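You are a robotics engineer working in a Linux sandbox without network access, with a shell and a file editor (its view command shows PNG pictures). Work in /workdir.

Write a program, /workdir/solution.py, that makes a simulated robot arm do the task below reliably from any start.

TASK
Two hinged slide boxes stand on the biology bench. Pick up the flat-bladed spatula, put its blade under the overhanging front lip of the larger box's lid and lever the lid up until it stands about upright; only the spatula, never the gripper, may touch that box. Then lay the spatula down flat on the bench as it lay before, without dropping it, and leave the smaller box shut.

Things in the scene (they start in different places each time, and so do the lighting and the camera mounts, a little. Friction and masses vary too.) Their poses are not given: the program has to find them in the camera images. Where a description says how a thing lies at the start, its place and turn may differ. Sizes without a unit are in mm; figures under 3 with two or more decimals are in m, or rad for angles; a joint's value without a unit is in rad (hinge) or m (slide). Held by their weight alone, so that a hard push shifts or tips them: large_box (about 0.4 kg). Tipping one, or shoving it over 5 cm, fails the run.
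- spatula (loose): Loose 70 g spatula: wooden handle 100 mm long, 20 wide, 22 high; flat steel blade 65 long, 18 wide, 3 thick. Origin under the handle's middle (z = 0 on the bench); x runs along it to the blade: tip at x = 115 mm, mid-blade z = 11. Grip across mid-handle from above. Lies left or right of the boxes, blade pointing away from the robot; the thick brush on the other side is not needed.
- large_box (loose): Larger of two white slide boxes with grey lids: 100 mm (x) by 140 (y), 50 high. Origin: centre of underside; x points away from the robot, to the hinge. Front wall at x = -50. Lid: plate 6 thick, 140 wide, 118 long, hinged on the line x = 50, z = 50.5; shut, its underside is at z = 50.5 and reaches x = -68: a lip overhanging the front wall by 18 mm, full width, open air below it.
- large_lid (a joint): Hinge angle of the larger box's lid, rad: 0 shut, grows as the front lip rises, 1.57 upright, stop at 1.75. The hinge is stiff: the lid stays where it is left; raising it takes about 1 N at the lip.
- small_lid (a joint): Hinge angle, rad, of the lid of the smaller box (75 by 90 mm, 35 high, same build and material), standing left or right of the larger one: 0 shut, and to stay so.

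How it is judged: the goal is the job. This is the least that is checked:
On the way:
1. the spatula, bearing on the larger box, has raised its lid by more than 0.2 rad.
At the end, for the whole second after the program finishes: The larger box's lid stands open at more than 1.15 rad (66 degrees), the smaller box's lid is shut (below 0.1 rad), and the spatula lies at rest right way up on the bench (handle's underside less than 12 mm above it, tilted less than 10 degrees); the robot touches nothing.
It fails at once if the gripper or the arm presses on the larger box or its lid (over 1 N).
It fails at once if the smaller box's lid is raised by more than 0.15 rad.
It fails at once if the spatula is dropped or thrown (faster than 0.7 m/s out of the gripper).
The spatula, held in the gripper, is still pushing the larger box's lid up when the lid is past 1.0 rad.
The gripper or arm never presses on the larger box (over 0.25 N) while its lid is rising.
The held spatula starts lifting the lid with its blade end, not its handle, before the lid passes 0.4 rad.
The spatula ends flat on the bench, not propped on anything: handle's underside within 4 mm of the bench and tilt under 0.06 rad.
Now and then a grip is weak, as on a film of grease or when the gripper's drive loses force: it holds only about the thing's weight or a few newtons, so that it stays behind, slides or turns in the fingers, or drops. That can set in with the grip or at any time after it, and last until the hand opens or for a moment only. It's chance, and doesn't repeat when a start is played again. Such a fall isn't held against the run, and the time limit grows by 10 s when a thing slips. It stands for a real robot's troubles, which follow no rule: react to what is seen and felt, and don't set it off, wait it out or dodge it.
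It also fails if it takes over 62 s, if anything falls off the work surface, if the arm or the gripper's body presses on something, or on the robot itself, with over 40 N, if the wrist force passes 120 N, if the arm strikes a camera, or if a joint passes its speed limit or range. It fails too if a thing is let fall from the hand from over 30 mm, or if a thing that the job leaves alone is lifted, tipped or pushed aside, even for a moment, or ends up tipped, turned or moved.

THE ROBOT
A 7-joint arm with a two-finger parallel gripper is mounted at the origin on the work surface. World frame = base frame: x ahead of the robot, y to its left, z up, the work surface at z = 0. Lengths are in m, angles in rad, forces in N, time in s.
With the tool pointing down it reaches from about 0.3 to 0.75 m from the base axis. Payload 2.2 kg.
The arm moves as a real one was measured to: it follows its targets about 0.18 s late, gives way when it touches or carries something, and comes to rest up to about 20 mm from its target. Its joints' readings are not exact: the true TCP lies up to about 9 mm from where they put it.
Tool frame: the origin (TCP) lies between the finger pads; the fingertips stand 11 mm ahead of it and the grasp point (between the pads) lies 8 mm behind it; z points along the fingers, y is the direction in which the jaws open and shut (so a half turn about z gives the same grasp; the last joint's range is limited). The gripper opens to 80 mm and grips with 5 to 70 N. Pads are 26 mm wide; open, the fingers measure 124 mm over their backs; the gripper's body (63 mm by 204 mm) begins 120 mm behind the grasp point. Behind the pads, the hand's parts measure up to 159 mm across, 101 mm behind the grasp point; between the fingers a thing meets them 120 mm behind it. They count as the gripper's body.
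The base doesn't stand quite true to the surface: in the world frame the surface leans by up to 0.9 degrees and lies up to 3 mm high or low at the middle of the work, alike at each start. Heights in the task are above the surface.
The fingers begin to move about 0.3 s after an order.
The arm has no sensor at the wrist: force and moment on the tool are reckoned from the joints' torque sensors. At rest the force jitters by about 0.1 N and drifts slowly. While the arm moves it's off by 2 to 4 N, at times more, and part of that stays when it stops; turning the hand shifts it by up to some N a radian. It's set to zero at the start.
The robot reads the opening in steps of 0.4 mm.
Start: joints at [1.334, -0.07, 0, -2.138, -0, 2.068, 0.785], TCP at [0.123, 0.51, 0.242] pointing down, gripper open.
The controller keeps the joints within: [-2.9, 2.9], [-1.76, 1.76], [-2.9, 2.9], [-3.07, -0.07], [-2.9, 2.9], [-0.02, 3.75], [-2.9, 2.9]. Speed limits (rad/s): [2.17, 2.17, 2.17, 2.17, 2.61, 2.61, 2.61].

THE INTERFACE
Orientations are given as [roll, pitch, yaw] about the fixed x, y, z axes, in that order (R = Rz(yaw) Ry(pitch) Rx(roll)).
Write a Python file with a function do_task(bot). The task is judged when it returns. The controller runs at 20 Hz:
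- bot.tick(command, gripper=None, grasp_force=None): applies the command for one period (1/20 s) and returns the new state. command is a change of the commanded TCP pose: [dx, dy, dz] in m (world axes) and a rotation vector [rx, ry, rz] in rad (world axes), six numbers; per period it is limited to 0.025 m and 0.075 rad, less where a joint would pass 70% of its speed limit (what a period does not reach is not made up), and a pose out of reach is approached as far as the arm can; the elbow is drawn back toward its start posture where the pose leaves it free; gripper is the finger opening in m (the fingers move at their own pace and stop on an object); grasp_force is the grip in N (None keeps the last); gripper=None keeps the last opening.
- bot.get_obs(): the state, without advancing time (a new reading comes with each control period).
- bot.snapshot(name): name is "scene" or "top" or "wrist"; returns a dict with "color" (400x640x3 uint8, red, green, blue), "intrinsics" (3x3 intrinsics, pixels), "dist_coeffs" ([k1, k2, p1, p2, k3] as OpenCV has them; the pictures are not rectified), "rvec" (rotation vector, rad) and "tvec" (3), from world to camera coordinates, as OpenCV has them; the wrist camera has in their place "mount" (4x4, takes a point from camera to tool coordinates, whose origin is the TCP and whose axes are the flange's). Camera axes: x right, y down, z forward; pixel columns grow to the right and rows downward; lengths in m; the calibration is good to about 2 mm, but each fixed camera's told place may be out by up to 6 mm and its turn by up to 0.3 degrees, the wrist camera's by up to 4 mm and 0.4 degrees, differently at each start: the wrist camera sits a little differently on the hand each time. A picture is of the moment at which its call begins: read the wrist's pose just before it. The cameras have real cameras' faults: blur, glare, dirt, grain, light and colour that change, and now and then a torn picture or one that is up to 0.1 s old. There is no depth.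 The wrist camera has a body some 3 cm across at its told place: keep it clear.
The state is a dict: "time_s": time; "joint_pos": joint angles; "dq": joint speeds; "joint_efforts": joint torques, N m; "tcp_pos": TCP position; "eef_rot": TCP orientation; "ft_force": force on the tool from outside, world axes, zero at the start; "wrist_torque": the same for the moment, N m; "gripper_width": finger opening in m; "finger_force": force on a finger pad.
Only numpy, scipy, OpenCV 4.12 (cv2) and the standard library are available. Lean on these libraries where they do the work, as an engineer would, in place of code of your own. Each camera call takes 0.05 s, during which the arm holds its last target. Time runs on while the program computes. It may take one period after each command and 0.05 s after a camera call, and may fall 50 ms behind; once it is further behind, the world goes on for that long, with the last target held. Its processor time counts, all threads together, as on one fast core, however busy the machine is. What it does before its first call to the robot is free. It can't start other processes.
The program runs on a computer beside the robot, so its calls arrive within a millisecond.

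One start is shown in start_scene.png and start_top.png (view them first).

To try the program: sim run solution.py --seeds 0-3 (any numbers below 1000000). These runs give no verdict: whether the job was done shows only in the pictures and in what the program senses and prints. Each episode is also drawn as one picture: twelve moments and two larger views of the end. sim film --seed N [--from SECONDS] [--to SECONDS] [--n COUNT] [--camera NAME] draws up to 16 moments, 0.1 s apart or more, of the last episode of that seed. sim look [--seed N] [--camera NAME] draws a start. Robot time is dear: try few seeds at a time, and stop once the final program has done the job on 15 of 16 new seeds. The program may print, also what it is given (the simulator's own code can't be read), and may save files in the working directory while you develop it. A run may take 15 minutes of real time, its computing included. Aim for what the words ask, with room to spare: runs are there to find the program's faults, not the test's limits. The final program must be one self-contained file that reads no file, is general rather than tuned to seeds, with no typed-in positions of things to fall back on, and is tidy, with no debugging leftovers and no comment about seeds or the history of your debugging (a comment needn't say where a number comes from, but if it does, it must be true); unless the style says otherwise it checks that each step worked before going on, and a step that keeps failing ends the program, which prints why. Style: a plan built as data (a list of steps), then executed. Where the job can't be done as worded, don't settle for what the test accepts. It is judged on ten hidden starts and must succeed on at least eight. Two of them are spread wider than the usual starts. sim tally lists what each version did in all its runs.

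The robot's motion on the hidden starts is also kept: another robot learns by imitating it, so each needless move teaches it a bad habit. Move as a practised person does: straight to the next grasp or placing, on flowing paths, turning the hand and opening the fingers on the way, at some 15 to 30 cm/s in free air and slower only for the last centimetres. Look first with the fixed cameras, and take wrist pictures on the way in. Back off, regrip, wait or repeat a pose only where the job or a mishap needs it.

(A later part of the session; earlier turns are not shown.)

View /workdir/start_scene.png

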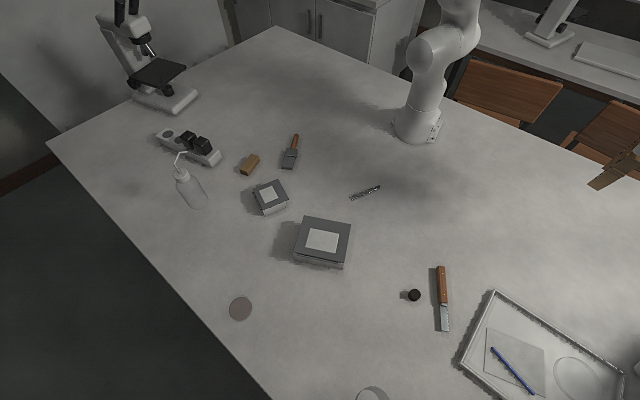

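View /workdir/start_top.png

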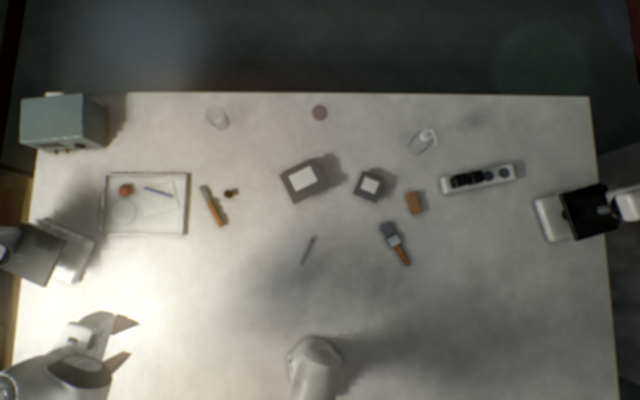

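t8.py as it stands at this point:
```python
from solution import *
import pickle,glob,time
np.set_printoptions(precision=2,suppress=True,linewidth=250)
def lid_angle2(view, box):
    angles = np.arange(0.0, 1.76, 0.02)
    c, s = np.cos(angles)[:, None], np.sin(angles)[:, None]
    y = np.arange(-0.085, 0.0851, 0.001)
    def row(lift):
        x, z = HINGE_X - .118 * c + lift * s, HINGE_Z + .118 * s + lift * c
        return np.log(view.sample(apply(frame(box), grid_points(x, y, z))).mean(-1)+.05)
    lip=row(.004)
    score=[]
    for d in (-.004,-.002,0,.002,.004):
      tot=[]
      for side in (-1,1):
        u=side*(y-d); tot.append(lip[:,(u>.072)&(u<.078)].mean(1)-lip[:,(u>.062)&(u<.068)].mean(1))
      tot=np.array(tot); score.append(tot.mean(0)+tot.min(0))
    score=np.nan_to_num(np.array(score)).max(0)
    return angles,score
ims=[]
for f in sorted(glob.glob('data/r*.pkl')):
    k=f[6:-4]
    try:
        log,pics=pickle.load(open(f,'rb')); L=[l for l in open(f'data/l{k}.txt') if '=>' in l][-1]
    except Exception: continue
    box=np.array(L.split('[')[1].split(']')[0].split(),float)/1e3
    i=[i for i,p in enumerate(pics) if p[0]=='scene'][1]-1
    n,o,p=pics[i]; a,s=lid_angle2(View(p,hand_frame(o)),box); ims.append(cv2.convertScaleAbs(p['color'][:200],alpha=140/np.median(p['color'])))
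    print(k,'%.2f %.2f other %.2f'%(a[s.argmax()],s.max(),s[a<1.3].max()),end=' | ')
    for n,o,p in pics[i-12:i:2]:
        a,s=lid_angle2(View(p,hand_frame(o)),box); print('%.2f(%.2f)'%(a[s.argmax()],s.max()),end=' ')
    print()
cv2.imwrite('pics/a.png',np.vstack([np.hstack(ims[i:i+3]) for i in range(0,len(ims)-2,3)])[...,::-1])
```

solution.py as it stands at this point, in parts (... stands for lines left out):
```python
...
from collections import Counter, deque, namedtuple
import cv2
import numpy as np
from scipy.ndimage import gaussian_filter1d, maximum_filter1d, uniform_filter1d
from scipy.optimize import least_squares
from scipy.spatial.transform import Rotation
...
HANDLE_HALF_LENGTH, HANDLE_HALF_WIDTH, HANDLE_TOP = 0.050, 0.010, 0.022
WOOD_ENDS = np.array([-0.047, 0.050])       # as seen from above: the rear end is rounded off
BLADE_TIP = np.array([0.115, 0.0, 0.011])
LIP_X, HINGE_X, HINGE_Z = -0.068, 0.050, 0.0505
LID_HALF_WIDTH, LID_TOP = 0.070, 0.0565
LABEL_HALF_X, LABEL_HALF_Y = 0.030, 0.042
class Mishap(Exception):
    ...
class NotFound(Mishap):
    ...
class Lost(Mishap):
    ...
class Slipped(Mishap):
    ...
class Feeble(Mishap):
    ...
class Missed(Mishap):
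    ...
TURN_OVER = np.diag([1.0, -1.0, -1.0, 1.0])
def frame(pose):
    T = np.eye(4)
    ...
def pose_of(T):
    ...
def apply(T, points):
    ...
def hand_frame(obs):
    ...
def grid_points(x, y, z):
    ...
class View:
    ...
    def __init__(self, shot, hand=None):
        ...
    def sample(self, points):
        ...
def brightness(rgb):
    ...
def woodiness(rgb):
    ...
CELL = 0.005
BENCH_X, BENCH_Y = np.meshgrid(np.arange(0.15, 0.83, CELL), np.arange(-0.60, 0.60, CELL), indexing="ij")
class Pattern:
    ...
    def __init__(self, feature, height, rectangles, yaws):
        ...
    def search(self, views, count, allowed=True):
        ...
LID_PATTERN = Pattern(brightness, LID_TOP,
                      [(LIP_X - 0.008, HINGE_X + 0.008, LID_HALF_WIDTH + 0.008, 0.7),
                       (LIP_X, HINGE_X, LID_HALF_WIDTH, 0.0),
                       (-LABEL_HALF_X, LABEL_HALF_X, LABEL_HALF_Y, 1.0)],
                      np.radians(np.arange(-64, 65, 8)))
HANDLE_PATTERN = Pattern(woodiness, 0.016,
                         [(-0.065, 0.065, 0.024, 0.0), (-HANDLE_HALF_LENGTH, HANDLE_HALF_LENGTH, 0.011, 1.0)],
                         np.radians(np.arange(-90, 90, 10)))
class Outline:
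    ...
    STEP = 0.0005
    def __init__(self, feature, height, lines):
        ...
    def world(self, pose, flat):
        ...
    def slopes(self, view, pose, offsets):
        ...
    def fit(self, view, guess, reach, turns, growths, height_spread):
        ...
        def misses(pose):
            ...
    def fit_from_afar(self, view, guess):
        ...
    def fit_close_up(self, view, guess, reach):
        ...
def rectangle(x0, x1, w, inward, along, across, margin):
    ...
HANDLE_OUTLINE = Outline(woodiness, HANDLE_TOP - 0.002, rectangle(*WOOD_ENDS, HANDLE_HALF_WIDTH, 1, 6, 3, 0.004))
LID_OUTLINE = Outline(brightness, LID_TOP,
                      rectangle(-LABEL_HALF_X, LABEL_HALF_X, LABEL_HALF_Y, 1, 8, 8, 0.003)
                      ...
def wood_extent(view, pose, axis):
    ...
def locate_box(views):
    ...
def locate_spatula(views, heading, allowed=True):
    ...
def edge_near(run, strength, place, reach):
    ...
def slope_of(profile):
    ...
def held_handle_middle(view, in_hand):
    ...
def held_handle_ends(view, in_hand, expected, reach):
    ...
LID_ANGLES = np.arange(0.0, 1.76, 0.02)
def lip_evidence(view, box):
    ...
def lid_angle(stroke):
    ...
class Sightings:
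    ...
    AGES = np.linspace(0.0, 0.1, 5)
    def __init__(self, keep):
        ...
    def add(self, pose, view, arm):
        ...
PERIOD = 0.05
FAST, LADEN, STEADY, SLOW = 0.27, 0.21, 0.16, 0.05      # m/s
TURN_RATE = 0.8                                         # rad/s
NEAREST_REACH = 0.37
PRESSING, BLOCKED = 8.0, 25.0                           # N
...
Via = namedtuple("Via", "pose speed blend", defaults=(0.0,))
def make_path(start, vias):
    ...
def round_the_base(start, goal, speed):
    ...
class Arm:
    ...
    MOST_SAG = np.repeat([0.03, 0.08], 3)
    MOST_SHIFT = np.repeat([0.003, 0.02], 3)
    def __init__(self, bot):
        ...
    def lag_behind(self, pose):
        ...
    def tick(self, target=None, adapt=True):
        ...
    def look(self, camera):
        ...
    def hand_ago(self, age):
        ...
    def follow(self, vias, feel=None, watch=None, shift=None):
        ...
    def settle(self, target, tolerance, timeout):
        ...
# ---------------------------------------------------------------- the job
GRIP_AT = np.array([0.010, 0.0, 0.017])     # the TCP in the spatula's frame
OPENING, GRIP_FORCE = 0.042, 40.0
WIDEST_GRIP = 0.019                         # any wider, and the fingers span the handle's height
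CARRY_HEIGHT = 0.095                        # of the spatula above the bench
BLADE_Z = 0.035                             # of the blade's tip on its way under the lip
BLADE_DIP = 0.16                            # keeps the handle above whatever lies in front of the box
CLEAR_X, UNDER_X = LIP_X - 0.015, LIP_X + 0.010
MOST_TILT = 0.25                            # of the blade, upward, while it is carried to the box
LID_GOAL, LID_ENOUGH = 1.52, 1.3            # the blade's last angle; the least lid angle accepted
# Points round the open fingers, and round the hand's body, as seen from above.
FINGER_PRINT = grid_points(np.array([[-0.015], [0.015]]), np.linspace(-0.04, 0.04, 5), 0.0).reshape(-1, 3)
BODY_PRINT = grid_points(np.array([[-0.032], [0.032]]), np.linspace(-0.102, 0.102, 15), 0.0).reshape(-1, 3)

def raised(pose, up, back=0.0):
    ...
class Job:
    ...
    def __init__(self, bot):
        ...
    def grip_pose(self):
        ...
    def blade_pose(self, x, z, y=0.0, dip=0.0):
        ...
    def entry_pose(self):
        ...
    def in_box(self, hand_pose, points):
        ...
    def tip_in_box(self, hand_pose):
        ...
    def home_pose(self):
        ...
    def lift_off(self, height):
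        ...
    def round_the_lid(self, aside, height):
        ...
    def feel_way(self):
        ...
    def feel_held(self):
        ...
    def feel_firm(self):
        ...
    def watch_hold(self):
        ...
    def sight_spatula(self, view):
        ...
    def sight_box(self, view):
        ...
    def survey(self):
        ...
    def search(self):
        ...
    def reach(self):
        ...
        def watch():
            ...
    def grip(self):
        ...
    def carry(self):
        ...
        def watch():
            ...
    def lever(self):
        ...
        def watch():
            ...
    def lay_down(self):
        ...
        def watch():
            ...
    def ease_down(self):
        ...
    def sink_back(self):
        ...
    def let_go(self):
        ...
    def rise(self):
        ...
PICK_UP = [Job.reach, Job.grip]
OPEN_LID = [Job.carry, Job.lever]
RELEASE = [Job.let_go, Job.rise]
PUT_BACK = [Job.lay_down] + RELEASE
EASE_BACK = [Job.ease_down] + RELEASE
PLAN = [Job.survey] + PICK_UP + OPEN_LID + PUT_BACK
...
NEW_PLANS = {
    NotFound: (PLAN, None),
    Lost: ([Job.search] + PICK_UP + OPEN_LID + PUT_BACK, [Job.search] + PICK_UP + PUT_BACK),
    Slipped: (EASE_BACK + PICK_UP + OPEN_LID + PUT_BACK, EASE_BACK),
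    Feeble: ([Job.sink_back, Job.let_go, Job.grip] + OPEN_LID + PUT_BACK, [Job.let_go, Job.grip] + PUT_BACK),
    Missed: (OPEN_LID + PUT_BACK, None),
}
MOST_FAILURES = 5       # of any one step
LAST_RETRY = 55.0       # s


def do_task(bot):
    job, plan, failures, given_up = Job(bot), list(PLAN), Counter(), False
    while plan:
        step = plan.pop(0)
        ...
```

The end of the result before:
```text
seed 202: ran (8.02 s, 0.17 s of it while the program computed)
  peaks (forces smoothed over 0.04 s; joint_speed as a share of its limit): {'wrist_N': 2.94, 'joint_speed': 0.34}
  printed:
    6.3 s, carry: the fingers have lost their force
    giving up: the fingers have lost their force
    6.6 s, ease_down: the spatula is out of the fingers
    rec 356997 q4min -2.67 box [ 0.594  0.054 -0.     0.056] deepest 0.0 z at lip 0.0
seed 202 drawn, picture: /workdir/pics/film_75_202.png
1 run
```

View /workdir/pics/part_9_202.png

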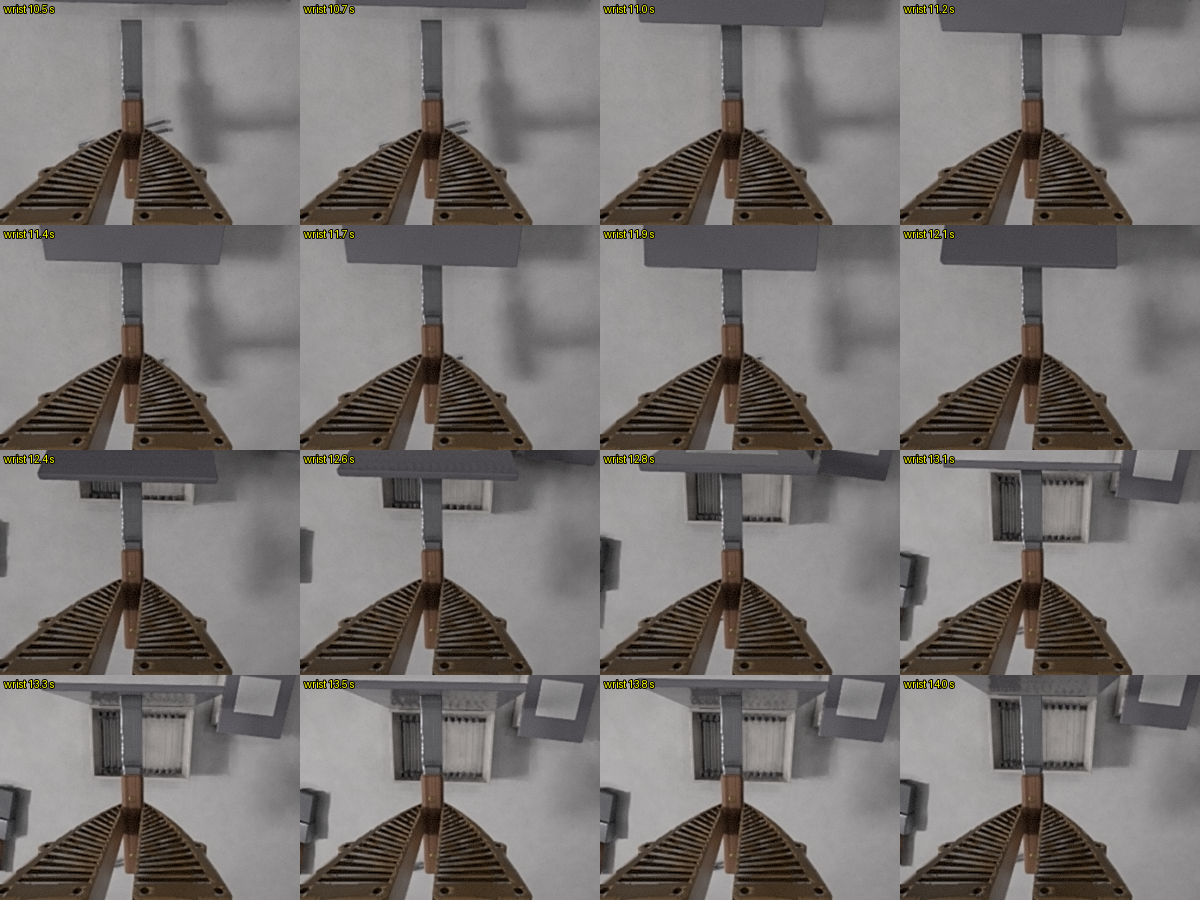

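```bash
cd /workdir && python3 - <<'E'
import pickle,numpy as np
np.set_printoptions(precision=1,suppress=True,linewidth=200)
log,pics=pickle.load(open('data/r356997.pkl','rb'))
for c,(g,tip,t),o in log:
    if o['time_s']>4.9: print('%.2f'%o['time_s'],g,o['tcp_pos']*1e3,'w %.1f f %.1f'%(o['gripper_width']*1e3,o['finger_force']),o['ft_force'])
E
tail -20 data/l356997.txt; sim film --seed 202 --from 5.4 --to 7.2 --n 16 --camera wrist
```

```text
4.92 0.042 [ 331.7 -395.4   37.2] w 41.9 f 0.0 [ 1.6 -0.6 -0.1]
5.02 0.042 [ 331.5 -395.3   32.7] w 41.9 f 0.0 [ 1.7 -1.1 -0.1]
5.07 0.042 [ 331.3 -395.2   30.8] w 41.9 f 0.0 [ 1.3 -0.8 -0.3]
5.12 0.042 [ 331.1 -395.    29. ] w 41.9 f 0.0 [ 1.2 -1.1 -0.6]
5.17 0.042 [ 331.1 -394.9   27.5] w 41.9 f 0.0 [ 0.7 -0.9  0.3]
5.22 0.042 [ 331.  -394.7   26.2] w 41.9 f 0.0 [ 1.3 -1.5 -0.2]
5.27 0.042 [ 331.  -394.4   25.1] w 41.9 f 0.0 [ 0.6 -1.5  0.2]
5.32 0.0 [ 331.1 -394.    24.4] w 41.9 f 0.0 [ 0.9 -1.5  0.5]
5.37 0.0 [ 331.3 -393.8   23.9] w 41.9 f 0.0 [ 0.9 -1.3  0.5]
5.42 0.0 [ 331.5 -393.6   23.5] w 41.9 f 0.0 [ 0.9 -1.1  0.3]
5.47 0.0 [ 331.8 -393.5   23.1] w 41.9 f 0.0 [ 1.2 -1.   0.4]
5.52 0.0 [ 332.  -393.4   22.8] w 41.9 f 0.0 [ 1.  -1.1  0.4]
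5.57 0.0 [ 332.3 -393.3   22.5] w 41.9 f 0.0 [ 1.2 -1.1  0.4]
5.62 0.0 [ 332.5 -393.2   22.3] w 39.6 f 0.0 [ 1.  -1.   0.5]
5.67 0.0 [ 332.6 -393.1   22. ] w 35.9 f 0.0 [ 0.9 -0.8  0.4]
5.72 0.0 [ 332.8 -393.    21.7] w 31.0 f 0.0 [ 0.8 -0.9  0.6]
5.77 0.0 [ 332.9 -392.9   21.5] w 26.2 f 0.5 [ 0.5 -1.1  1. ]
5.82 0.0 [ 332.8 -393.    21.3] w 21.3 f 0.4 [ 0.6 -1.3  0.7]
5.87 0.0 [ 332.7 -393.3   21.2] w 18.0 f 39.9 [ 1.  -0.6  4. ]
5.97 0.0 [ 332.6 -393.7   21.2] w 18.0 f 39.9 [ 1.5 -0.5  3.4]
6.02 0.0 [ 332.6 -393.8   21.2] w 18.0 f 39.9 [ 1.6 -0.8  2.9]
6.12 0.0 [ 332.2 -394.1   21.1] w 19.8 f 2.6 [ 1.8 -1.4  0.5]
6.17 0.0 [ 331.8 -394.2   21. ] w 19.8 f 1.9 [ 1.7 -1.4 -0.1]
6.27 0.0 [ 330.8 -395.3   22.4] w 19.8 f 1.7 [ 1.8 -1.2 -1.3]
6.32 0.0 [ 330.4 -395.9   24.4] w 19.8 f 1.7 [ 2.  -0.8 -1.8]
6.37 0.0 [ 330.  -396.4   27.4] w 19.8 f 1.7 [ 1.6 -1.1 -2.1]
6.42 0.0 [ 329.8 -396.6   31.3] w 19.8 f 1.7 [ 1.1 -0.4 -0.8]
6.47 0.0 [ 329.8 -396.5   35.2] w 19.4 f 1.7 [ 1.4 -0.8 -0.9]
6.52 0.0 [ 329.7 -396.1   38.6] w 19.1 f 1.7 [ 1.5 -0.  -0.5]
6.57 0.0 [ 329.6 -395.6   41. ] w 17.2 f 1.4 [ 1.1 -1.  -0.1]
6.62 0.0 [ 329.4 -395.    42.6] w 7.9 f 0.0 [ 1.  -1.3 -0.3]
  4.02 fit_close_up [ 320.9 -388.3    6.4 -598.8] [0.7 1.  0.8 1. ] hand [ 338. -373.  151.]
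  4.02 add       => [ 320.5 -389.3    4.9 -603.2]
  4.17 fit_close_up [ 320.9 -387.3   -0.7 -604.3] [1. 1. 1. 1.] hand [ 334. -389.  131.]
  4.17 add       => [ 320.9 -388.3    3.5 -601.4]
  4.32 fit_close_up [ 321.8 -387.5    5.9 -602.2] [1. 1. 1. 1.] hand [ 332. -396.  110.]
  4.32 add       => [ 321.5 -386.3    5.5 -600.1]
  4.47 fit_close_up [ 322.  -387.3    6.2 -599.6] [1. 1. 1. 1.] hand [ 334. -398.   89.]
  4.47 add       => [ 321.8 -387.3    5.9 -599.6]
  4.62 fit_close_up [ 322.  -386.7    1.5 -592.2] [1. 1. 1. 1.] hand [ 335. -397.   67.]
  4.62 add       => [ 321.9 -387.3    5.9 -599.6]
  4.77 fit_close_up [ 322.1 -387.1    3.4 -598.7] [1. 1. 1. 1.] hand [ 333. -396.   48.]
  4.77 add       => [ 322.  -387.1    3.4 -599.6]
  4.92 fit_close_up [ 322.8 -387.3    6.7 -603.7] [1. 1. 1. 1.] hand [ 332. -395.   37.]
  4.92 add       => [ 322.1 -387.3    5.9 -599.6]
  5.27 settle [-0.7  1.5 -2.2 -0.3 -4.5  2.4]
  5.87 held_handle_middle 2.3
  5.87 held_handle_ends [-46.7  51. ]
  5.87 held_handle_ends [-47.7  50. ]
  6.02 held_handle_ends [-47.7  50. ]
  6.17 held_handle_ends [-47.8  50. ]picture: /workdir/pics/part_10_202.png
```

View /workdir/pics/part_10_202.png

```bash
cd /workdir && mv data/r356997.pkl data/x356997.pkl; sed 's/^LAST_RETRY = 55.0/LAST_RETRY = 12.0/' solution.py | cat - rec.py > dev.py && sim run dev.py --seeds 202 2>&1 | tail; grep lid_angle data/l356997.txt
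```

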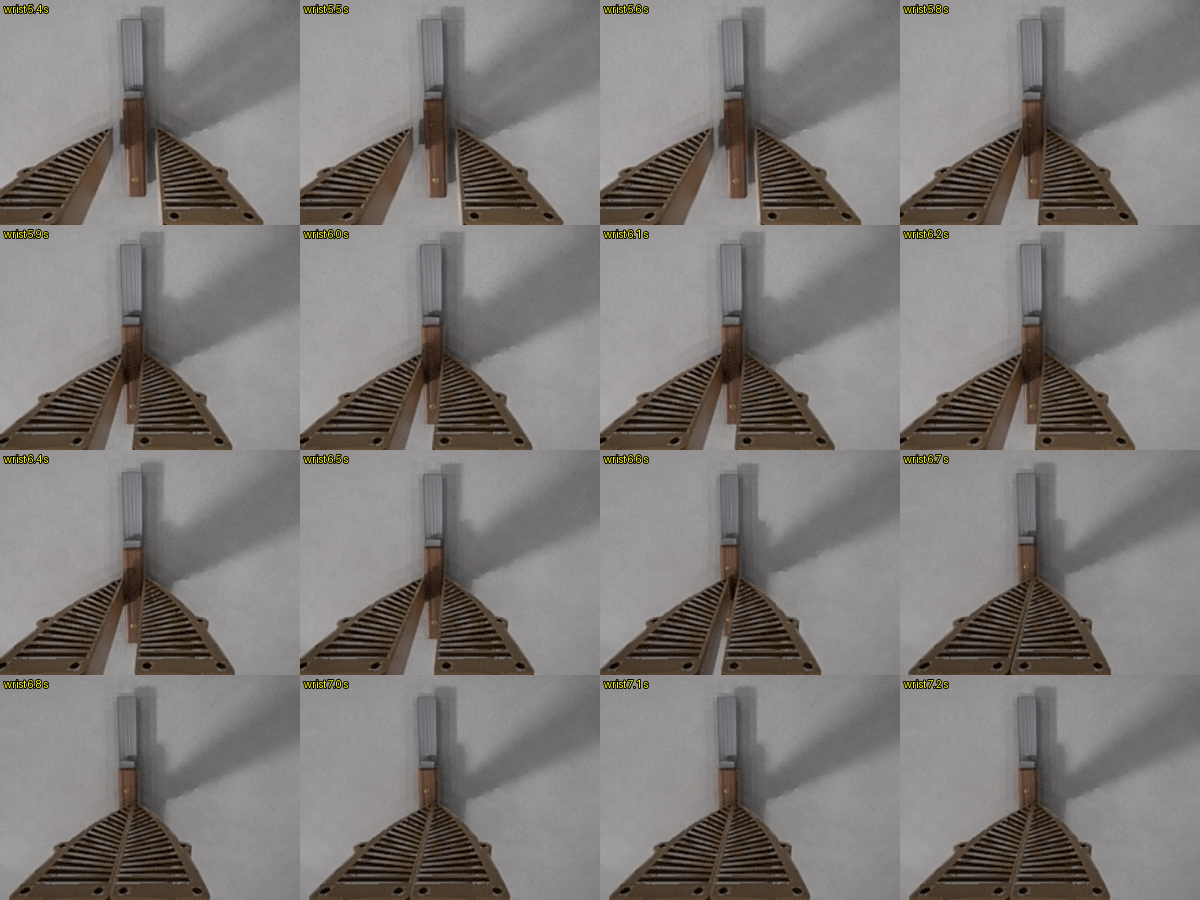

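```text
seed 202: ran (21.79 s, 0.19 s of it while the program computed)
  peaks (forces smoothed over 0.04 s; joint_speed as a share of its limit): {'wrist_N': 3.2, 'joint_speed': 0.43}
  printed:
    13.4 s, lever: the lid followed the blade only to 1.26 rad
    giving up: the lid followed the blade only to 1.26 rad
    rec 356997 q4min -2.88 box [0.593 0.059 0.003 0.082] deepest -54.2 z at lip 39.8
seed 202 drawn, picture: /workdir/pics/film_76_202.png
1 run
 13.39 lid_angle 1.26 [(0.99, -0.1, 0.1), (1.15, 0.2, 0.4), (1.28, 0.2, 0.4), (1.4, 0.1, 0.5), (1.49, 0.1, 0.2), (1.52, 0.1, 0.1)]
```

```bash
cd /workdir && cat > lidset.py <<'E'
from solution import *
import pickle,glob
class B:
    def get_obs(s): return s.o
out={}
for f in sorted(glob.glob('data/r*.pkl')):
    try: log,pics=pickle.load(open(f,'rb'))
    except Exception: continue
    V=[View(pics[0][2]),View(pics[1][2])]; b0=locate_box(V)
    b=B(); b.o=pics[0][1]; arm=Arm(b); job=Job(b); job.surveyed_box=b0; est=b0; S=Sightings(6); n=0
    for name,o,p in pics[2:]:
        if name!='wrist' or p['color'].shape[0]<400: continue
        if (o['gripper_width']>.03 or np.linalg.norm(o['tcp_pos'][:2]-apply(frame(b0),[-.186,0,0])[:2])>.12): continue
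        if o['tcp_pos'][2]<.07 and n: break
        arm.trail=[l[2] for l in log if o['time_s']-.25<l[2]['time_s']<o['time_s']-.001]+[o]
        v=View(p,hand_frame(o)); pose=job.sight_box(v)
        if pose is not None: est=S.add(pose,v,arm); n+=1
    t0=o['time_s']; job.box=est; job.in_hand=frame([*-GRIP_AT,0]); st=[];low=False;top=0
    for name,o,p in pics[2:]:
        if name!='wrist' or p['color'].shape[0]<400 or o['time_s']<t0 or o['gripper_width']>.03: continue
        x,y,z=job.tip_in_box(pose_of(hand_frame(o))); a=np.arctan2(z-HINGE_Z,HINGE_X-x)
        if a<0.05: low=True
        if low and (a<top-.03 or abs(y)>.012) and top>.9: break
        if low and a>.3: st.append((a,p,hand_frame(o))); top=max(top,a)
    print(f,n,[round(float(s[0]),2) for s in st])
    if top>1.35: out[f[6:12]]=(est,st)
pickle.dump(out,open('lidset.pkl','wb'))
E
python3 lidset.py; python3 - <<'E'
import pickle,cv2,numpy as np
D=pickle.load(open('/workdir/lidset.pkl','rb'))
rows=[]
for k,(box,st) in list(D.items()):
    r=[min(st,key=lambda s:abs(s[0]-a))[1]['color'][:110,60:520,::-1] for a in (1.1,1.3,1.55)]
    r=np.hstack(r).copy(); cv2.putText(r,k,(2,100),0,.5,(0,255,0),1); rows.append(r)
cv2.imwrite('/workdir/pics/lids.png',np.vstack(rows[:16]))
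E
```

View /workdir/pics/lids.png

```text
data/r328509.pkl 2 [0.35, 0.5, 0.63, 0.76, 0.89, 1.01, 1.13, 1.26, 1.38, 1.49, 1.52, 1.54, 1.54]
data/r330907.pkl 5 [0.36, 0.51, 0.64, 0.77, 0.89, 1.02, 1.13, 1.25, 1.38, 1.47, 1.53]
data/r347645.pkl 3 [0.4, 0.53, 0.65, 0.78, 0.9, 1.02, 1.14, 1.26, 1.38, 1.48, 1.51]
data/r349008.pkl 4 [0.36, 0.51, 0.64, 0.77, 0.91, 1.03, 1.15, 1.28, 1.4, 1.5, 1.55, 1.56]
data/r349164.pkl 6 [0.35, 0.5, 0.63, 0.74, 0.87, 1.02, 1.16, 1.27, 1.38, 1.47, 1.5, 1.51, 1.51, 1.49]
data/r356413.pkl 5 [0.37, 0.52, 0.66, 0.78, 0.91, 1.04, 1.16, 1.27, 1.38, 1.49]
data/r356997.pkl 6 [0.35, 0.53, 0.66, 0.77, 0.87, 1.0, 1.15, 1.29, 1.41, 1.5, 1.53]
data/r357672.pkl 3 [0.38, 0.52, 0.64, 0.77, 0.9, 1.02, 1.14, 1.26, 1.39, 1.48, 1.52]
data/r360466.pkl 5 [0.38, 0.53, 0.66, 0.79, 0.91, 1.04, 1.15, 1.27, 1.4, 1.49, 1.53, 1.55, 1.55, 1.54]
data/r361851.pkl 5 [0.37, 0.52, 0.65, 0.78, 0.91, 1.04, 1.17, 1.29, 1.4, 1.49, 1.52, 1.53, 1.53, 1.51]
data/r362545.pkl 4 [0.37, 0.51, 0.64, 0.77, 0.9, 1.02, 1.14, 1.26, 1.39, 1.49, 1.53, 1.55, 1.55, 1.54]
data/r370352.pkl 6 [0.33, 0.51, 0.64, 0.75, 0.86, 1.0, 1.15, 1.29, 1.4, 1.49, 1.52, 1.54, 1.54, 1.53]
data/r374091.pkl 4 [0.37, 0.52, 0.66, 0.79, 0.92, 1.04, 1.15, 1.27, 1.39, 1.49, 1.53, 1.54, 1.54, 1.53]
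data/r374932.pkl 4 [0.41, 0.55, 0.68, 0.81, 0.94, 1.07, 1.19, 1.32, 1.44, 1.54, 1.57]
data/r374995.pkl 5 [0.38, 0.52, 0.64, 0.77, 0.9, 1.03, 1.15, 1.28, 1.41, 1.5, 1.54]
data/r375361.pkl 3 [0.39, 0.59, 0.76, 0.94, 1.11, 1.27, 1.44, 1.53]
data/r377242.pkl 5 [0.38, 0.51, 0.64, 0.77, 0.9, 1.03, 1.16, 1.27, 1.38, 1.47, 1.5]
data/r382235.pkl 5 [0.36, 0.51, 0.64, 0.77, 0.91, 1.04, 1.16, 1.28, 1.39, 1.49, 1.52, 1.53, 1.53, 1.52]
data/r382786.pkl 5 [0.38, 0.52, 0.65, 0.78, 0.91, 1.04, 1.15, 1.27, 1.38, 1.48, 1.51]
data/r387274.pkl 3 [0.4, 0.56, 0.7, 0.81, 0.9, 1.04, 1.19, 1.32, 1.43, 1.51, 1.54, 1.54]
data/r395984.pkl 4 [0.38, 0.53, 0.66, 0.79, 0.92, 1.04, 1.17, 1.29, 1.42, 1.52, 1.56]
data/r401113.pkl 3 [0.36, 0.51, 0.64, 0.76, 0.89, 1.01, 1.12, 1.23, 1.35, 1.44, 1.48]
```

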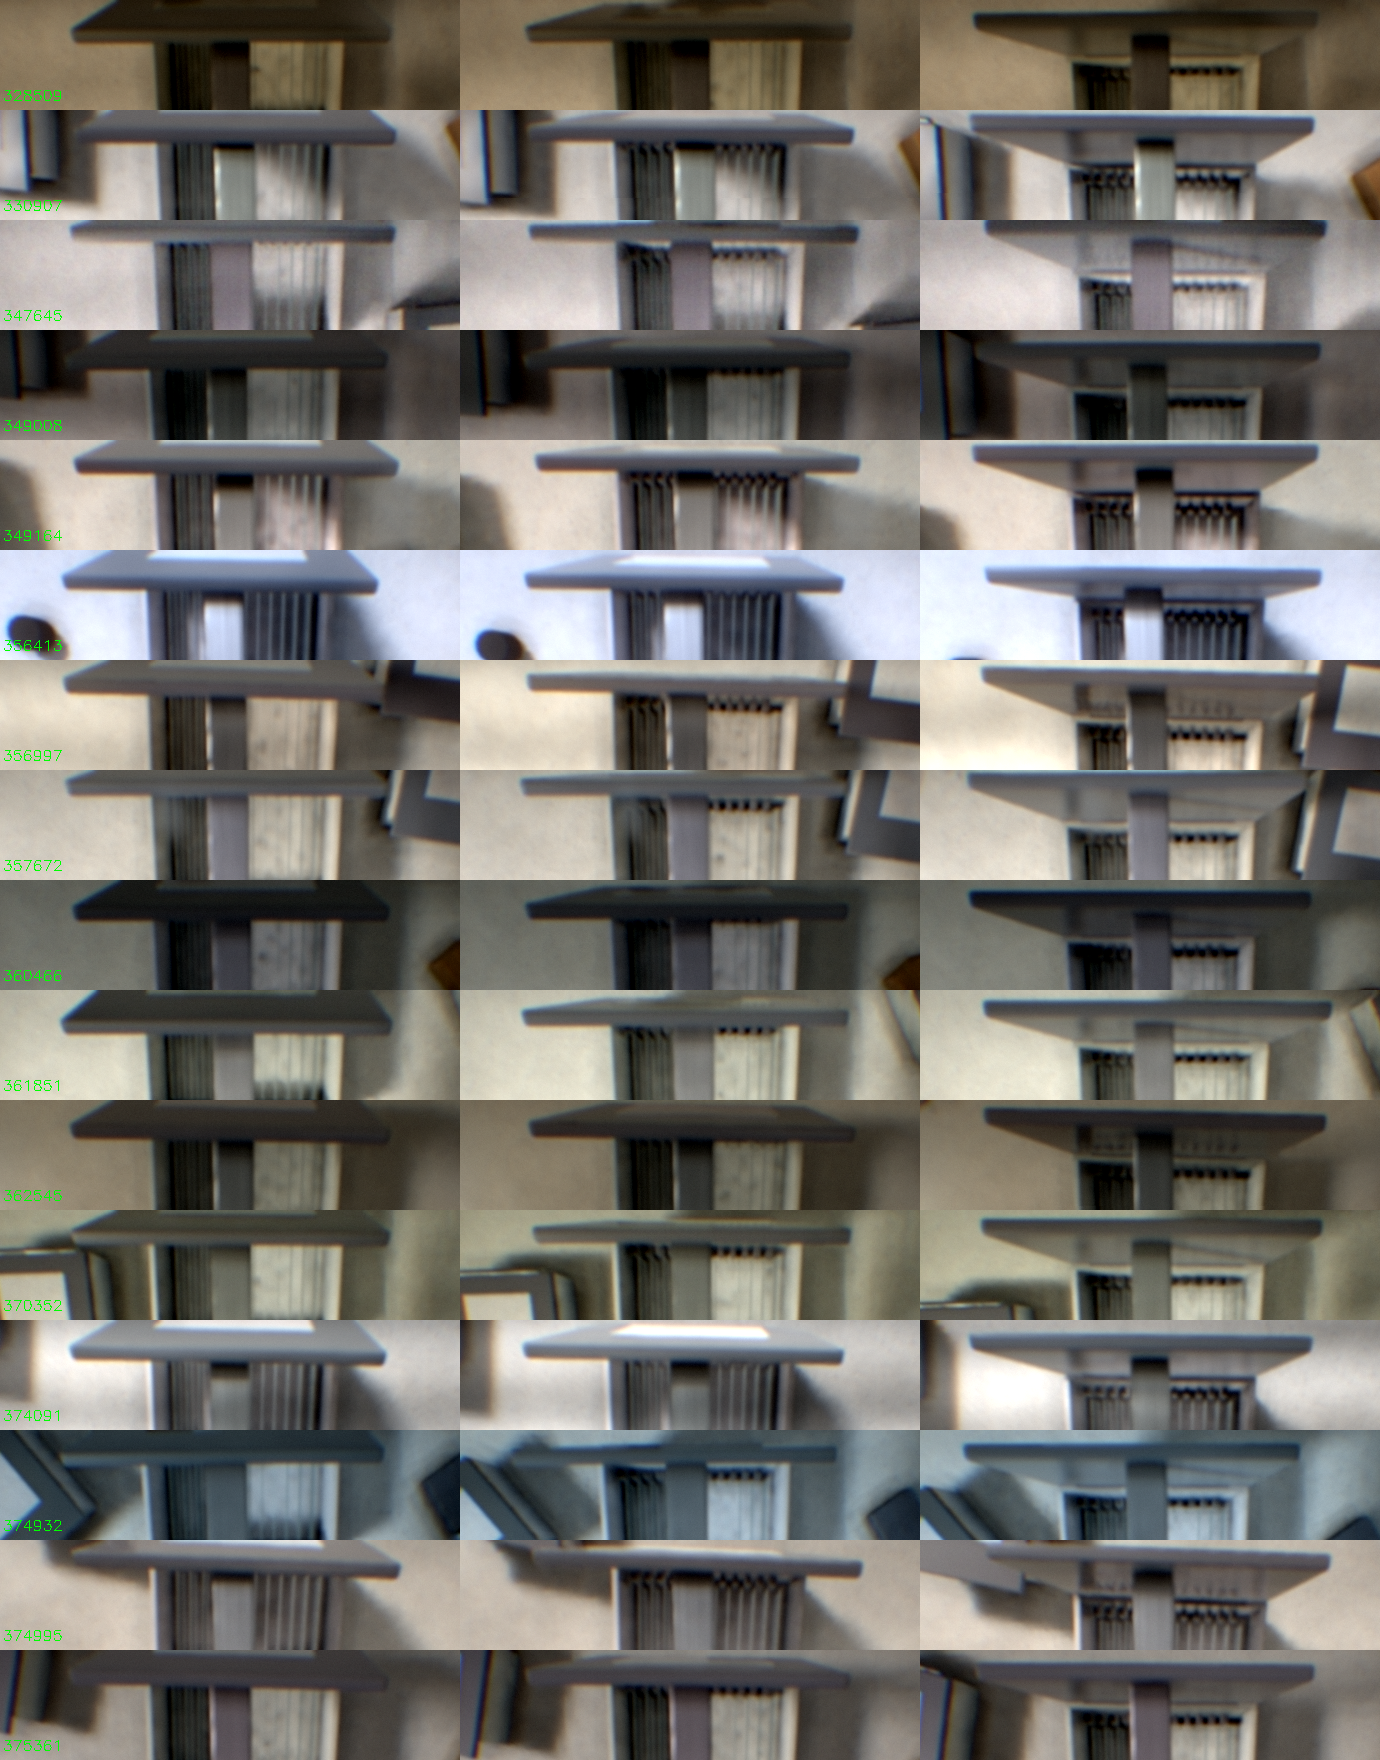

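```bash
cd /workdir && cp lidset.pkl lid_pos.pkl && mkdir -p keep && mv data/r*.pkl keep/ && sed -e 's/^LAST_RETRY = 55.0/LAST_RETRY = 1.0/' -e 's/LIP_X - 0.015, LIP_X + 0.010/LIP_X - 0.015, LIP_X - 0.012/' solution.py | cat - rec.py > dev.py && sim run dev.py --seeds 202,204 2>&1 | tail -20; python3 lidset.py; cp lidset.pkl lid_neg.pkl; mkdir -p neg; mv data/r*.pkl neg/; mv keep/* data/
cat > lideval.py <<'E'
from solution import *
import pickle
def steps_of(view, box):
    c, s = np.cos(LID_ANGLES)[:, None], np.sin(LID_ANGLES)[:, None]
    length, lift, y = HINGE_X - LIP_X, 0.004, np.linspace(-0.083, 0.083, 167)
    points = grid_points(HINGE_X - length * c + lift * s, y, HINGE_Z + length * s + lift * c)
    shade = np.log(view.sample(apply(frame(box), points)).mean(-1) + 0.05)
    out=[]
    for middle in np.linspace(-0.004, 0.004, 5):
        beyond = [side * (y - middle) - LID_HALF_WIDTH for side in (-1, 1)]
        out.append([shade[:, np.abs(b - 0.005) < 0.003].mean(1) - shade[:, np.abs(b + 0.005) < 0.003].mean(1) for b in beyond])
    return np.nan_to_num(out)
V={'old':lambda s:(s.mean(1)+s.min(1)).max(0),'pos':lambda s:np.maximum(s,0).sum(1).max(0),'sqrt':lambda s:np.sqrt(np.maximum(s-.03,0)).sum(1).max(0),'max':lambda s:s.max(1).max(0)}
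for name in ('lid_pos','lid_neg'):
  for k,(box,st) in pickle.load(open(name+'.pkl','rb')).items():
    r=[]
    for a0 in (.9,.6):
      S=[(a,steps_of(View(p,h),box)) for a,p,h in st if a>a0]
      for n,f in V.items():
        stroke=[(a,maximum_filter1d(f(s),5)) for a,s in S]
        sup=sum(np.interp(np.minimum(LID_ANGLES,b),LID_ANGLES,e) for b,e in stroke)/len(S)
        r.append('%s %.2f(%.2f/%.2f)'%(n,lid_angle(stroke),sup[LID_ANGLES>=1.3].max(),sup[LID_ANGLES<1.1].max()))
      r.append('|')
    print(name,k,*r)
E
python3 lideval.py
```

```text
seed 202: ran (21.58 s, 0.13 s of it while the program computed)
  peaks (forces smoothed over 0.04 s; joint_speed as a share of its limit): {'wrist_N': 3.1, 'joint_speed': 0.43}
  printed:
    13.2 s, lever: the lid followed the blade only to 1.28 rad
    giving up: the lid followed the blade only to 1.28 rad
    rec 356997 q4min -2.88 box [0.593 0.058 0.004 0.076] deepest 0.0 z at lip 0.0
seed 204: ran (17.33 s, 0.18 s of it while the program computed)
  peaks (forces smoothed over 0.04 s; joint_speed as a share of its limit): {'wrist_N': 5.07, 'joint_speed': 0.48}
  printed:
    10.1 s, lever: the lid followed the blade only to 0.38 rad
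    giving up: the lid followed the blade only to 0.38 rad
    rec 380517 q4min -2.67 box [ 0.617  0.062  0.004 -0.338] deepest 0.0 z at lip 0.0
seed 202 drawn, picture: /workdir/pics/film_78_202.png
seed 204 drawn, picture: /workdir/pics/film_78_204.png
2 run
data/r356997.pkl 6 [0.42, 0.55, 0.7, 0.83, 0.96, 1.1, 1.23, 1.35, 1.45, 1.52]
data/r380517.pkl 3 [0.3, 0.43, 0.57, 0.7, 0.83, 0.96, 1.1, 1.23, 1.34, 1.44, 1.51]
lid_pos 328509 old 1.48(1.46/0.58) pos 1.50(1.79/0.84) sqrt 1.50(1.80/0.96) max 1.50(1.34/0.69) | old 1.48(2.01/1.37) pos 1.50(2.38/1.69) sqrt 1.50(2.06/1.44) max 1.50(1.73/1.26) |
lid_pos 330907 old 1.48(0.70/0.17) pos 1.48(0.98/0.37) sqrt 1.48(1.21/0.56) max 1.48(0.84/0.37) | old 1.48(0.78/0.37) pos 1.48(1.03/0.63) sqrt 1.48(1.26/0.82) max 1.48(0.84/0.52) |
lid_pos 347645 old 1.50(1.14/0.24) pos 1.50(1.39/0.41) sqrt 1.50(1.52/0.63) max 1.50(0.95/0.38) | old 1.50(0.91/0.21) pos 1.50(1.14/0.38) sqrt 1.50(1.29/0.60) max 1.50(0.80/0.35) |
lid_pos 349008 old 1.42(1.38/0.61) pos 1.40(1.99/0.94) sqrt 1.40(1.75/1.06) max 1.40(1.66/0.78) | old 1.42(1.80/1.19) pos 1.40(2.36/1.53) sqrt 1.40(1.95/1.40) max 1.40(1.82/1.12) |
lid_pos 349164 old 1.46(1.53/0.35) pos 1.46(1.60/0.69) sqrt 1.46(1.75/0.77) max 1.46(0.89/0.68) | old 1.46(1.54/0.64) pos 1.46(1.66/0.98) sqrt 1.46(1.77/1.04) max 1.46(1.01/0.85) |
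lid_pos 356413 old 1.42(1.31/0.54) pos 1.42(1.36/0.96) sqrt 1.42(1.61/1.10) max 1.40(0.92/0.82) | old 1.42(1.34/0.77) pos 1.42(1.43/1.13) sqrt 1.42(1.65/1.26) max 1.40(1.01/0.93) |
lid_pos 356997 old 1.26(0.36/0.10) pos 1.28(1.08/0.39) sqrt 1.28(1.01/0.46) max 1.28(1.08/0.39) | old 1.26(0.60/0.43) pos 1.28(1.18/0.73) sqrt 1.28(1.20/0.83) max 1.28(1.07/0.61) |
lid_pos 357672 old 1.38(0.65/0.40) pos 1.38(1.17/0.70) sqrt 1.38(1.13/0.84) max 1.38(1.16/0.69) | old 1.38(0.56/0.39) pos 1.38(0.92/0.61) sqrt 1.38(1.00/0.81) max 1.38(0.87/0.56) |
lid_pos 360466 old 1.50(2.24/1.00) pos 1.50(2.56/1.20) sqrt 1.50(2.19/1.14) max 1.50(1.72/0.92) | old 1.50(2.54/1.50) pos 1.50(2.86/1.73) sqrt 1.50(2.30/1.42) max 1.50(2.00/1.33) |
lid_pos 361851 old 1.46(1.55/0.59) pos 1.48(1.63/0.80) sqrt 1.48(1.76/0.94) max 1.48(0.94/0.63) | old 1.46(1.56/0.75) pos 1.48(1.66/0.97) sqrt 1.48(1.78/1.09) max 1.48(0.97/0.71) |
lid_pos 362545 old 1.48(1.41/0.37) pos 1.48(1.61/0.52) sqrt 1.48(1.71/0.71) max 1.50(1.05/0.44) | old 1.48(1.39/0.53) pos 1.48(1.62/0.71) sqrt 1.48(1.72/0.88) max 1.50(1.10/0.59) |
lid_pos 370352 old 1.50(1.36/0.95) pos 1.50(1.46/1.12) sqrt 1.50(1.66/1.42) max 1.50(0.88/0.82) | old 1.50(1.24/0.93) pos 1.50(1.35/1.09) sqrt 1.50(1.57/1.39) max 1.50(0.87/0.83) |
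lid_pos 374091 old 1.46(1.54/0.68) pos 1.46(1.62/0.88) sqrt 1.46(1.75/1.02) max 1.46(0.96/0.65) | old 1.46(1.57/0.85) pos 1.46(1.67/1.06) sqrt 1.46(1.78/1.17) max 1.46(1.02/0.76) |
lid_pos 374932 old 1.52(1.20/0.78) pos 1.52(1.29/0.89) sqrt 1.52(1.50/1.26) max 1.50(0.82/0.65) | old 1.52(1.02/0.69) pos 1.52(1.14/0.82) sqrt 1.52(1.36/1.18) max 1.50(0.76/0.63) |
lid_pos 374995 old 1.40(0.99/0.32) pos 1.40(1.20/0.48) sqrt 1.40(1.47/0.70) max 1.38(0.99/0.45) | old 1.40(0.93/0.48) pos 1.40(1.18/0.71) sqrt 1.40(1.40/0.88) max 1.38(1.03/0.67) |
lid_pos 375361 old 1.44(0.54/0.15) pos 1.44(0.72/0.37) sqrt 1.44(1.00/0.63) max 1.38(0.62/0.36) | old 1.44(0.53/0.21) pos 1.44(0.71/0.42) sqrt 1.44(1.01/0.71) max 1.38(0.61/0.40) |
lid_pos 377242 old 1.44(0.94/0.64) pos 1.44(1.28/0.85) sqrt 1.44(1.44/1.07) max 1.44(1.04/0.65) | old 1.44(1.03/0.80) pos 1.44(1.33/1.00) sqrt 1.44(1.49/1.21) max 1.44(1.04/0.74) |
lid_pos 382235 old 1.46(1.25/0.53) pos 1.48(1.37/0.77) sqrt 1.46(1.60/0.94) max 1.48(0.85/0.62) | old 1.46(1.28/0.68) pos 1.48(1.44/0.93) sqrt 1.46(1.63/1.08) max 1.48(0.92/0.73) |
lid_pos 382786 old 1.44(0.99/0.61) pos 1.48(1.13/0.82) sqrt 1.44(1.40/1.02) max 1.48(0.74/0.60) | old 1.44(1.07/0.77) pos 1.48(1.25/1.01) sqrt 1.44(1.48/1.18) max 1.48(0.84/0.73) |
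lid_pos 387274 old 1.52(1.87/0.72) pos 1.52(2.22/0.94) sqrt 1.52(2.04/1.03) max 1.52(1.65/0.84) | old 1.52(2.00/1.07) pos 1.52(2.38/1.35) sqrt 1.52(2.10/1.29) max 1.52(1.81/1.16) |
lid_pos 395984 old 1.48(2.75/0.88) pos 1.48(2.94/1.16) sqrt 1.48(2.38/1.07) max 1.48(1.76/0.92) | old 1.48(2.88/1.42) pos 1.48(3.25/1.87) sqrt 1.48(2.48/1.46) max 1.48(2.09/1.43) |
lid_pos 401113 old 1.46(2.92/1.77) pos 1.46(3.62/2.03) sqrt 1.46(2.46/1.48) max 1.46(2.60/1.31) | old 1.46(3.90/3.13) pos 1.46(4.41/3.35) sqrt 1.46(2.78/2.13) max 1.46(2.83/1.97) |
lid_neg 356997 old 1.28(0.43/0.38) pos 1.28(0.89/0.59) sqrt 0.04(0.85/0.89) max 1.28(0.89/0.51) | old 0.04(0.34/0.38) pos 1.28(0.69/0.59) sqrt 0.04(0.68/0.90) max 1.28(0.68/0.51) |
lid_neg 380517 old 0.38(0.23/0.44) pos 0.38(0.56/0.89) sqrt 0.40(0.68/0.84) max 0.38(0.56/0.88) | old 0.34(0.20/0.59) pos 0.34(0.49/1.16) sqrt 0.38(0.64/0.94) max 0.34(0.49/1.15) |
```

```bash
cd /workdir && python3 - <<'E'
from solution import *
import pickle
rows=[]
for name,k in (('lid_pos','356997'),('lid_neg','356997'),('lid_neg','380517'),('lid_pos','357672'),('lid_pos','361851')):
    box,st=pickle.load(open(name+'.pkl','rb'))[k]
    r=[];r2=[]
    for a,p,h in [min(st,key=lambda s:abs(s[0]-a)) for a in (1.0,1.25,1.4,1.55)]:
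        v=View(p,h); im=p['color'][:,:,::-1].copy()
        c, s = np.cos(a), np.sin(a)
        P=apply(frame(box),grid_points(HINGE_X-.118*c+.004*s,np.array([-.07,0,.07]),HINGE_Z+.118*s+.004*c))
        uv=cv2.projectPoints(apply(v.from_world,P),np.zeros(3),np.zeros(3),v.K,v.dist)[0][:,0]
        for u in uv: cv2.circle(im,tuple(int(x) for x in u),3,(0,0,255),-1)
        cv2.putText(im,'%s %.2f'%(name,a),(80,170),0,.6,(0,255,0),1); r.append(im[:180,70:510])
    rows.append(np.hstack(r))
cv2.imwrite('pics/lids.png',np.vstack(rows))
E
```

View /workdir/pics/lids.png

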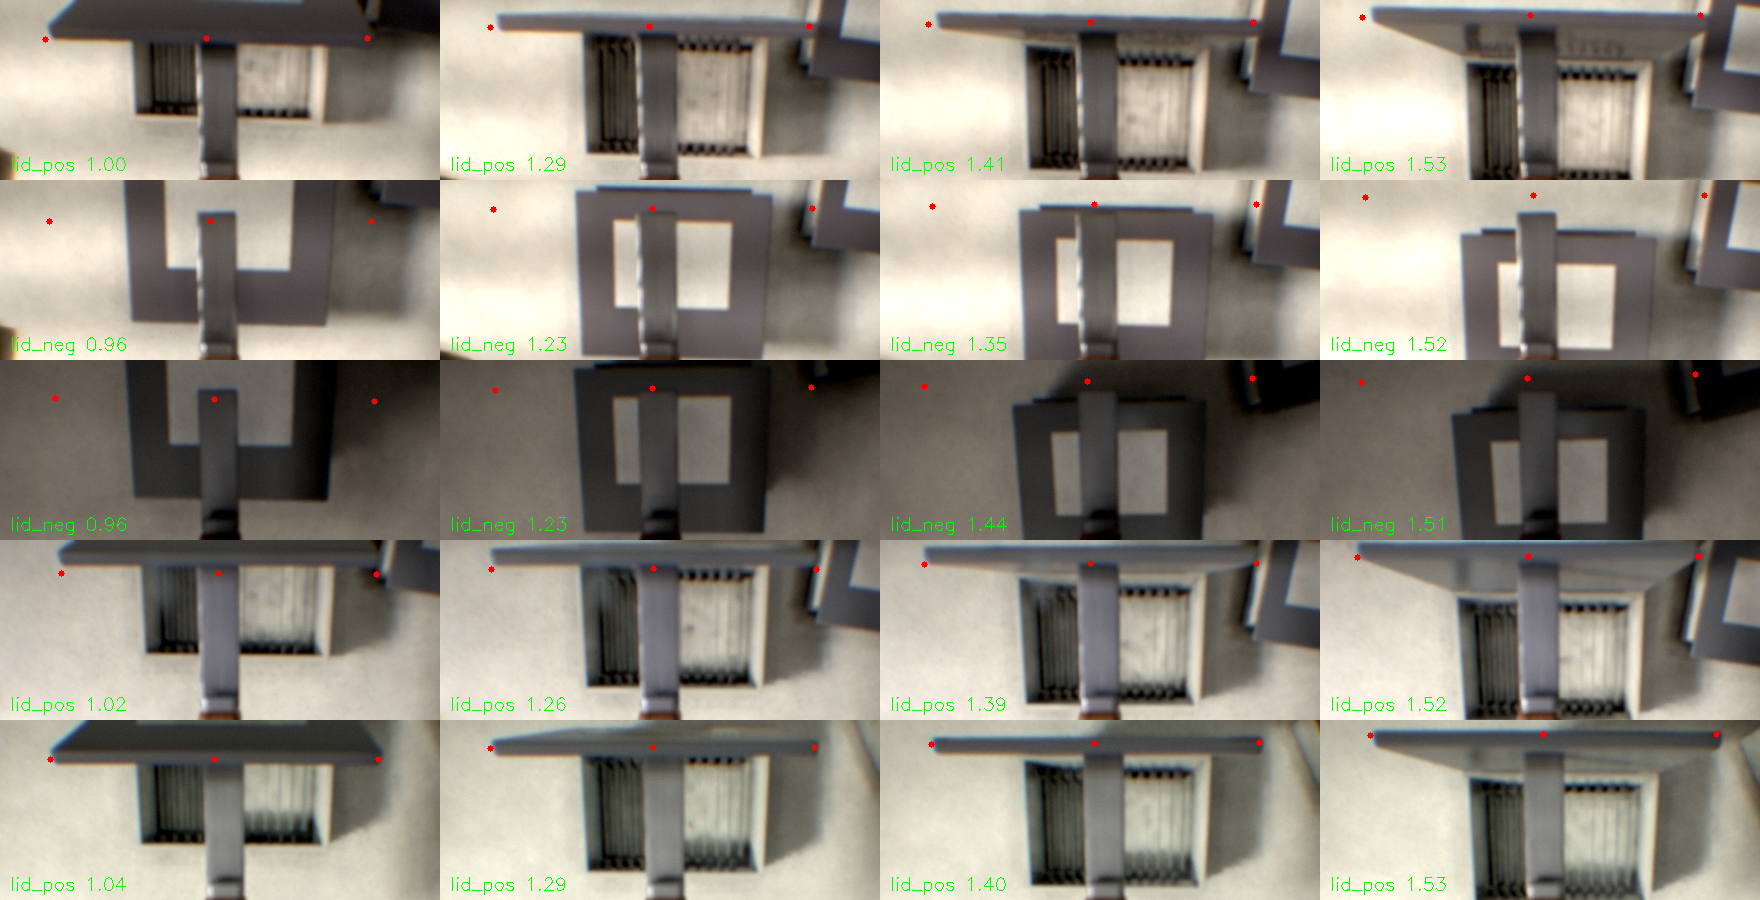

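```bash
cd /workdir && cat > lideval.py <<'E'
from solution import *
import pickle
def ev(view, box, back, tol, mode):
    A=LID_ANGLES
    length, lift, y = HINGE_X - LIP_X, 0.004, np.linspace(-0.083, 0.083, 167)
    def sh(A):
        c, s = np.cos(A)[:, None], np.sin(A)[:, None]
        points = grid_points(HINGE_X - length * c + lift * s, y, HINGE_Z + length * s + lift * c)
        return np.log(view.sample(apply(frame(box), points)).mean(-1) + 0.05)
    shade=sh(A)
    c, s = np.cos(A)[:, None], np.sin(A)[:, None]
    points = grid_points(HINGE_X - length * c + lift * s-back, y, HINGE_Z + length * s + lift * c)
    front=np.log(view.sample(apply(frame(box), points)).mean(-1) + 0.05)
    tot=0
    for side in (-1,1):
        e=[]
        for middle in np.linspace(-0.004, 0.004, 5):
            b=side * (y - middle) - LID_HALF_WIDTH
            i=np.abs(b + 0.005) < 0.003; o=np.abs(b - 0.005) < 0.003
            e.append(np.nan_to_num(np.minimum(shade[:,o].mean(1),front[:,i].mean(1))-shade[:,i].mean(1)))
        e=maximum_filter1d(np.maximum(np.max(e,0),0),tol)
        tot=tot+(np.sqrt(e) if mode else e)
    return tot
V=[(.009,5,0),(.009,7,0),(.012,7,0),(.012,7,1),(.012,9,0)]
for name in ('lid_pos','lid_neg'):
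  for k,(box,st) in pickle.load(open(name+'.pkl','rb')).items():
    r=[]
    for v in V:
        stroke=[(a,ev(View(p,h),box,*v)) for a,p,h in st if a>.9]
        sup=sum(np.interp(np.minimum(LID_ANGLES,b),LID_ANGLES,e) for b,e in stroke)/len(stroke)
        r.append('%.2f(%.2f/%.2f)'%(lid_angle(stroke),sup[LID_ANGLES>=1.3].max(),sup[LID_ANGLES<1.3].max()))
    print(name,k,*r)
E
python3 lideval.py
```

```text
lid_pos 328509 1.50(1.79/0.77) 1.48(1.79/0.80) 1.48(1.80/0.88) 1.48(1.83/1.11) 1.46(1.80/0.95)
lid_pos 330907 1.48(0.80/0.40) 1.46(0.84/0.44) 1.46(0.85/0.47) 1.46(1.18/0.87) 1.44(0.87/0.50)
lid_pos 347645 1.52(1.22/0.50) 1.50(1.47/0.73) 1.50(1.51/0.79) 1.50(1.69/1.07) 1.48(1.61/0.92)
lid_pos 349008 1.34(1.44/1.24) 1.40(1.64/1.49) 1.42(1.88/1.65) 1.40(1.77/1.60) 1.44(2.02/1.81)
lid_pos 349164 1.46(1.59/0.52) 1.44(1.59/0.53) 1.44(1.58/0.53) 1.44(1.77/0.74) 1.42(1.58/0.54)
lid_pos 356413 1.42(1.40/0.99) 1.40(1.40/1.09) 1.40(1.36/1.05) 1.40(1.64/1.31) 1.38(1.36/1.14)
lid_pos 356997 1.26(0.92/0.94) 1.24(1.08/1.13) 1.26(1.26/1.27) 1.34(1.37/1.34) 1.34(1.36/1.29)
lid_pos 357672 1.48(1.03/0.91) 1.48(1.15/0.99) 1.48(1.28/1.12) 1.48(1.59/1.35) 1.46(1.37/1.19)
lid_pos 360466 1.50(2.68/1.38) 1.48(2.68/1.38) 1.48(2.69/1.39) 1.48(2.25/1.30) 1.46(2.69/1.49)
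lid_pos 361851 1.48(1.46/0.70) 1.46(1.51/0.81) 1.46(1.53/0.84) 1.46(1.72/1.07) 1.44(1.53/0.88)
lid_pos 362545 1.50(1.56/0.68) 1.48(1.56/0.68) 1.48(1.50/0.69) 1.48(1.68/0.95) 1.46(1.50/0.73)
lid_pos 370352 1.50(1.31/0.65) 1.48(1.36/0.70) 1.48(1.33/0.74) 1.48(1.58/1.17) 1.46(1.35/0.82)
lid_pos 374091 1.46(1.59/0.68) 1.44(1.59/0.71) 1.44(1.55/0.68) 1.44(1.75/0.82) 1.42(1.55/0.80)
lid_pos 374932 1.52(0.94/0.90) 1.02(1.00/1.01) 1.04(0.99/1.03) 1.04(1.37/1.41) 1.00(1.08/1.15)
lid_pos 374995 1.42(1.53/1.02) 1.44(1.63/1.13) 1.44(1.70/1.14) 1.44(1.84/1.30) 1.42(1.72/1.29)
lid_pos 375361 1.46(0.38/0.35) 1.44(0.50/0.49) 1.08(0.51/0.54) 1.44(0.99/0.95) 1.10(0.56/0.60)
lid_pos 377242 1.50(1.39/0.92) 1.48(1.54/1.12) 1.42(1.46/1.12) 1.42(1.69/1.38) 1.40(1.50/1.24)
lid_pos 382235 1.48(1.23/0.66) 1.46(1.23/0.70) 1.46(1.25/0.73) 1.46(1.54/1.02) 1.44(1.25/0.77)
lid_pos 382786 1.48(1.04/0.72) 1.46(1.05/0.72) 1.46(1.06/0.73) 1.46(1.40/1.03) 1.44(1.06/0.78)
lid_pos 387274 1.52(2.34/1.28) 1.50(2.34/1.32) 1.50(2.37/1.40) 1.50(2.13/1.45) 1.48(2.37/1.46)
lid_pos 395984 1.48(3.06/1.88) 1.46(3.06/1.89) 1.46(3.03/1.87) 1.46(2.43/1.61) 1.44(3.03/1.88)
lid_pos 401113 1.48(4.08/2.75) 1.46(4.32/3.38) 1.46(4.30/3.36) 1.46(2.88/2.29) 1.44(4.30/3.37)
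lid_neg 356997 1.22(0.47/0.72) 1.20(0.65/0.79) 1.22(0.81/0.86) 1.30(0.97/0.97) 1.20(1.06/1.08)
lid_neg 380517 0.38(0.52/0.91) 0.40(0.61/0.95) 0.40(0.69/0.95) 0.42(0.83/1.08) 0.42(0.69/0.97)
```

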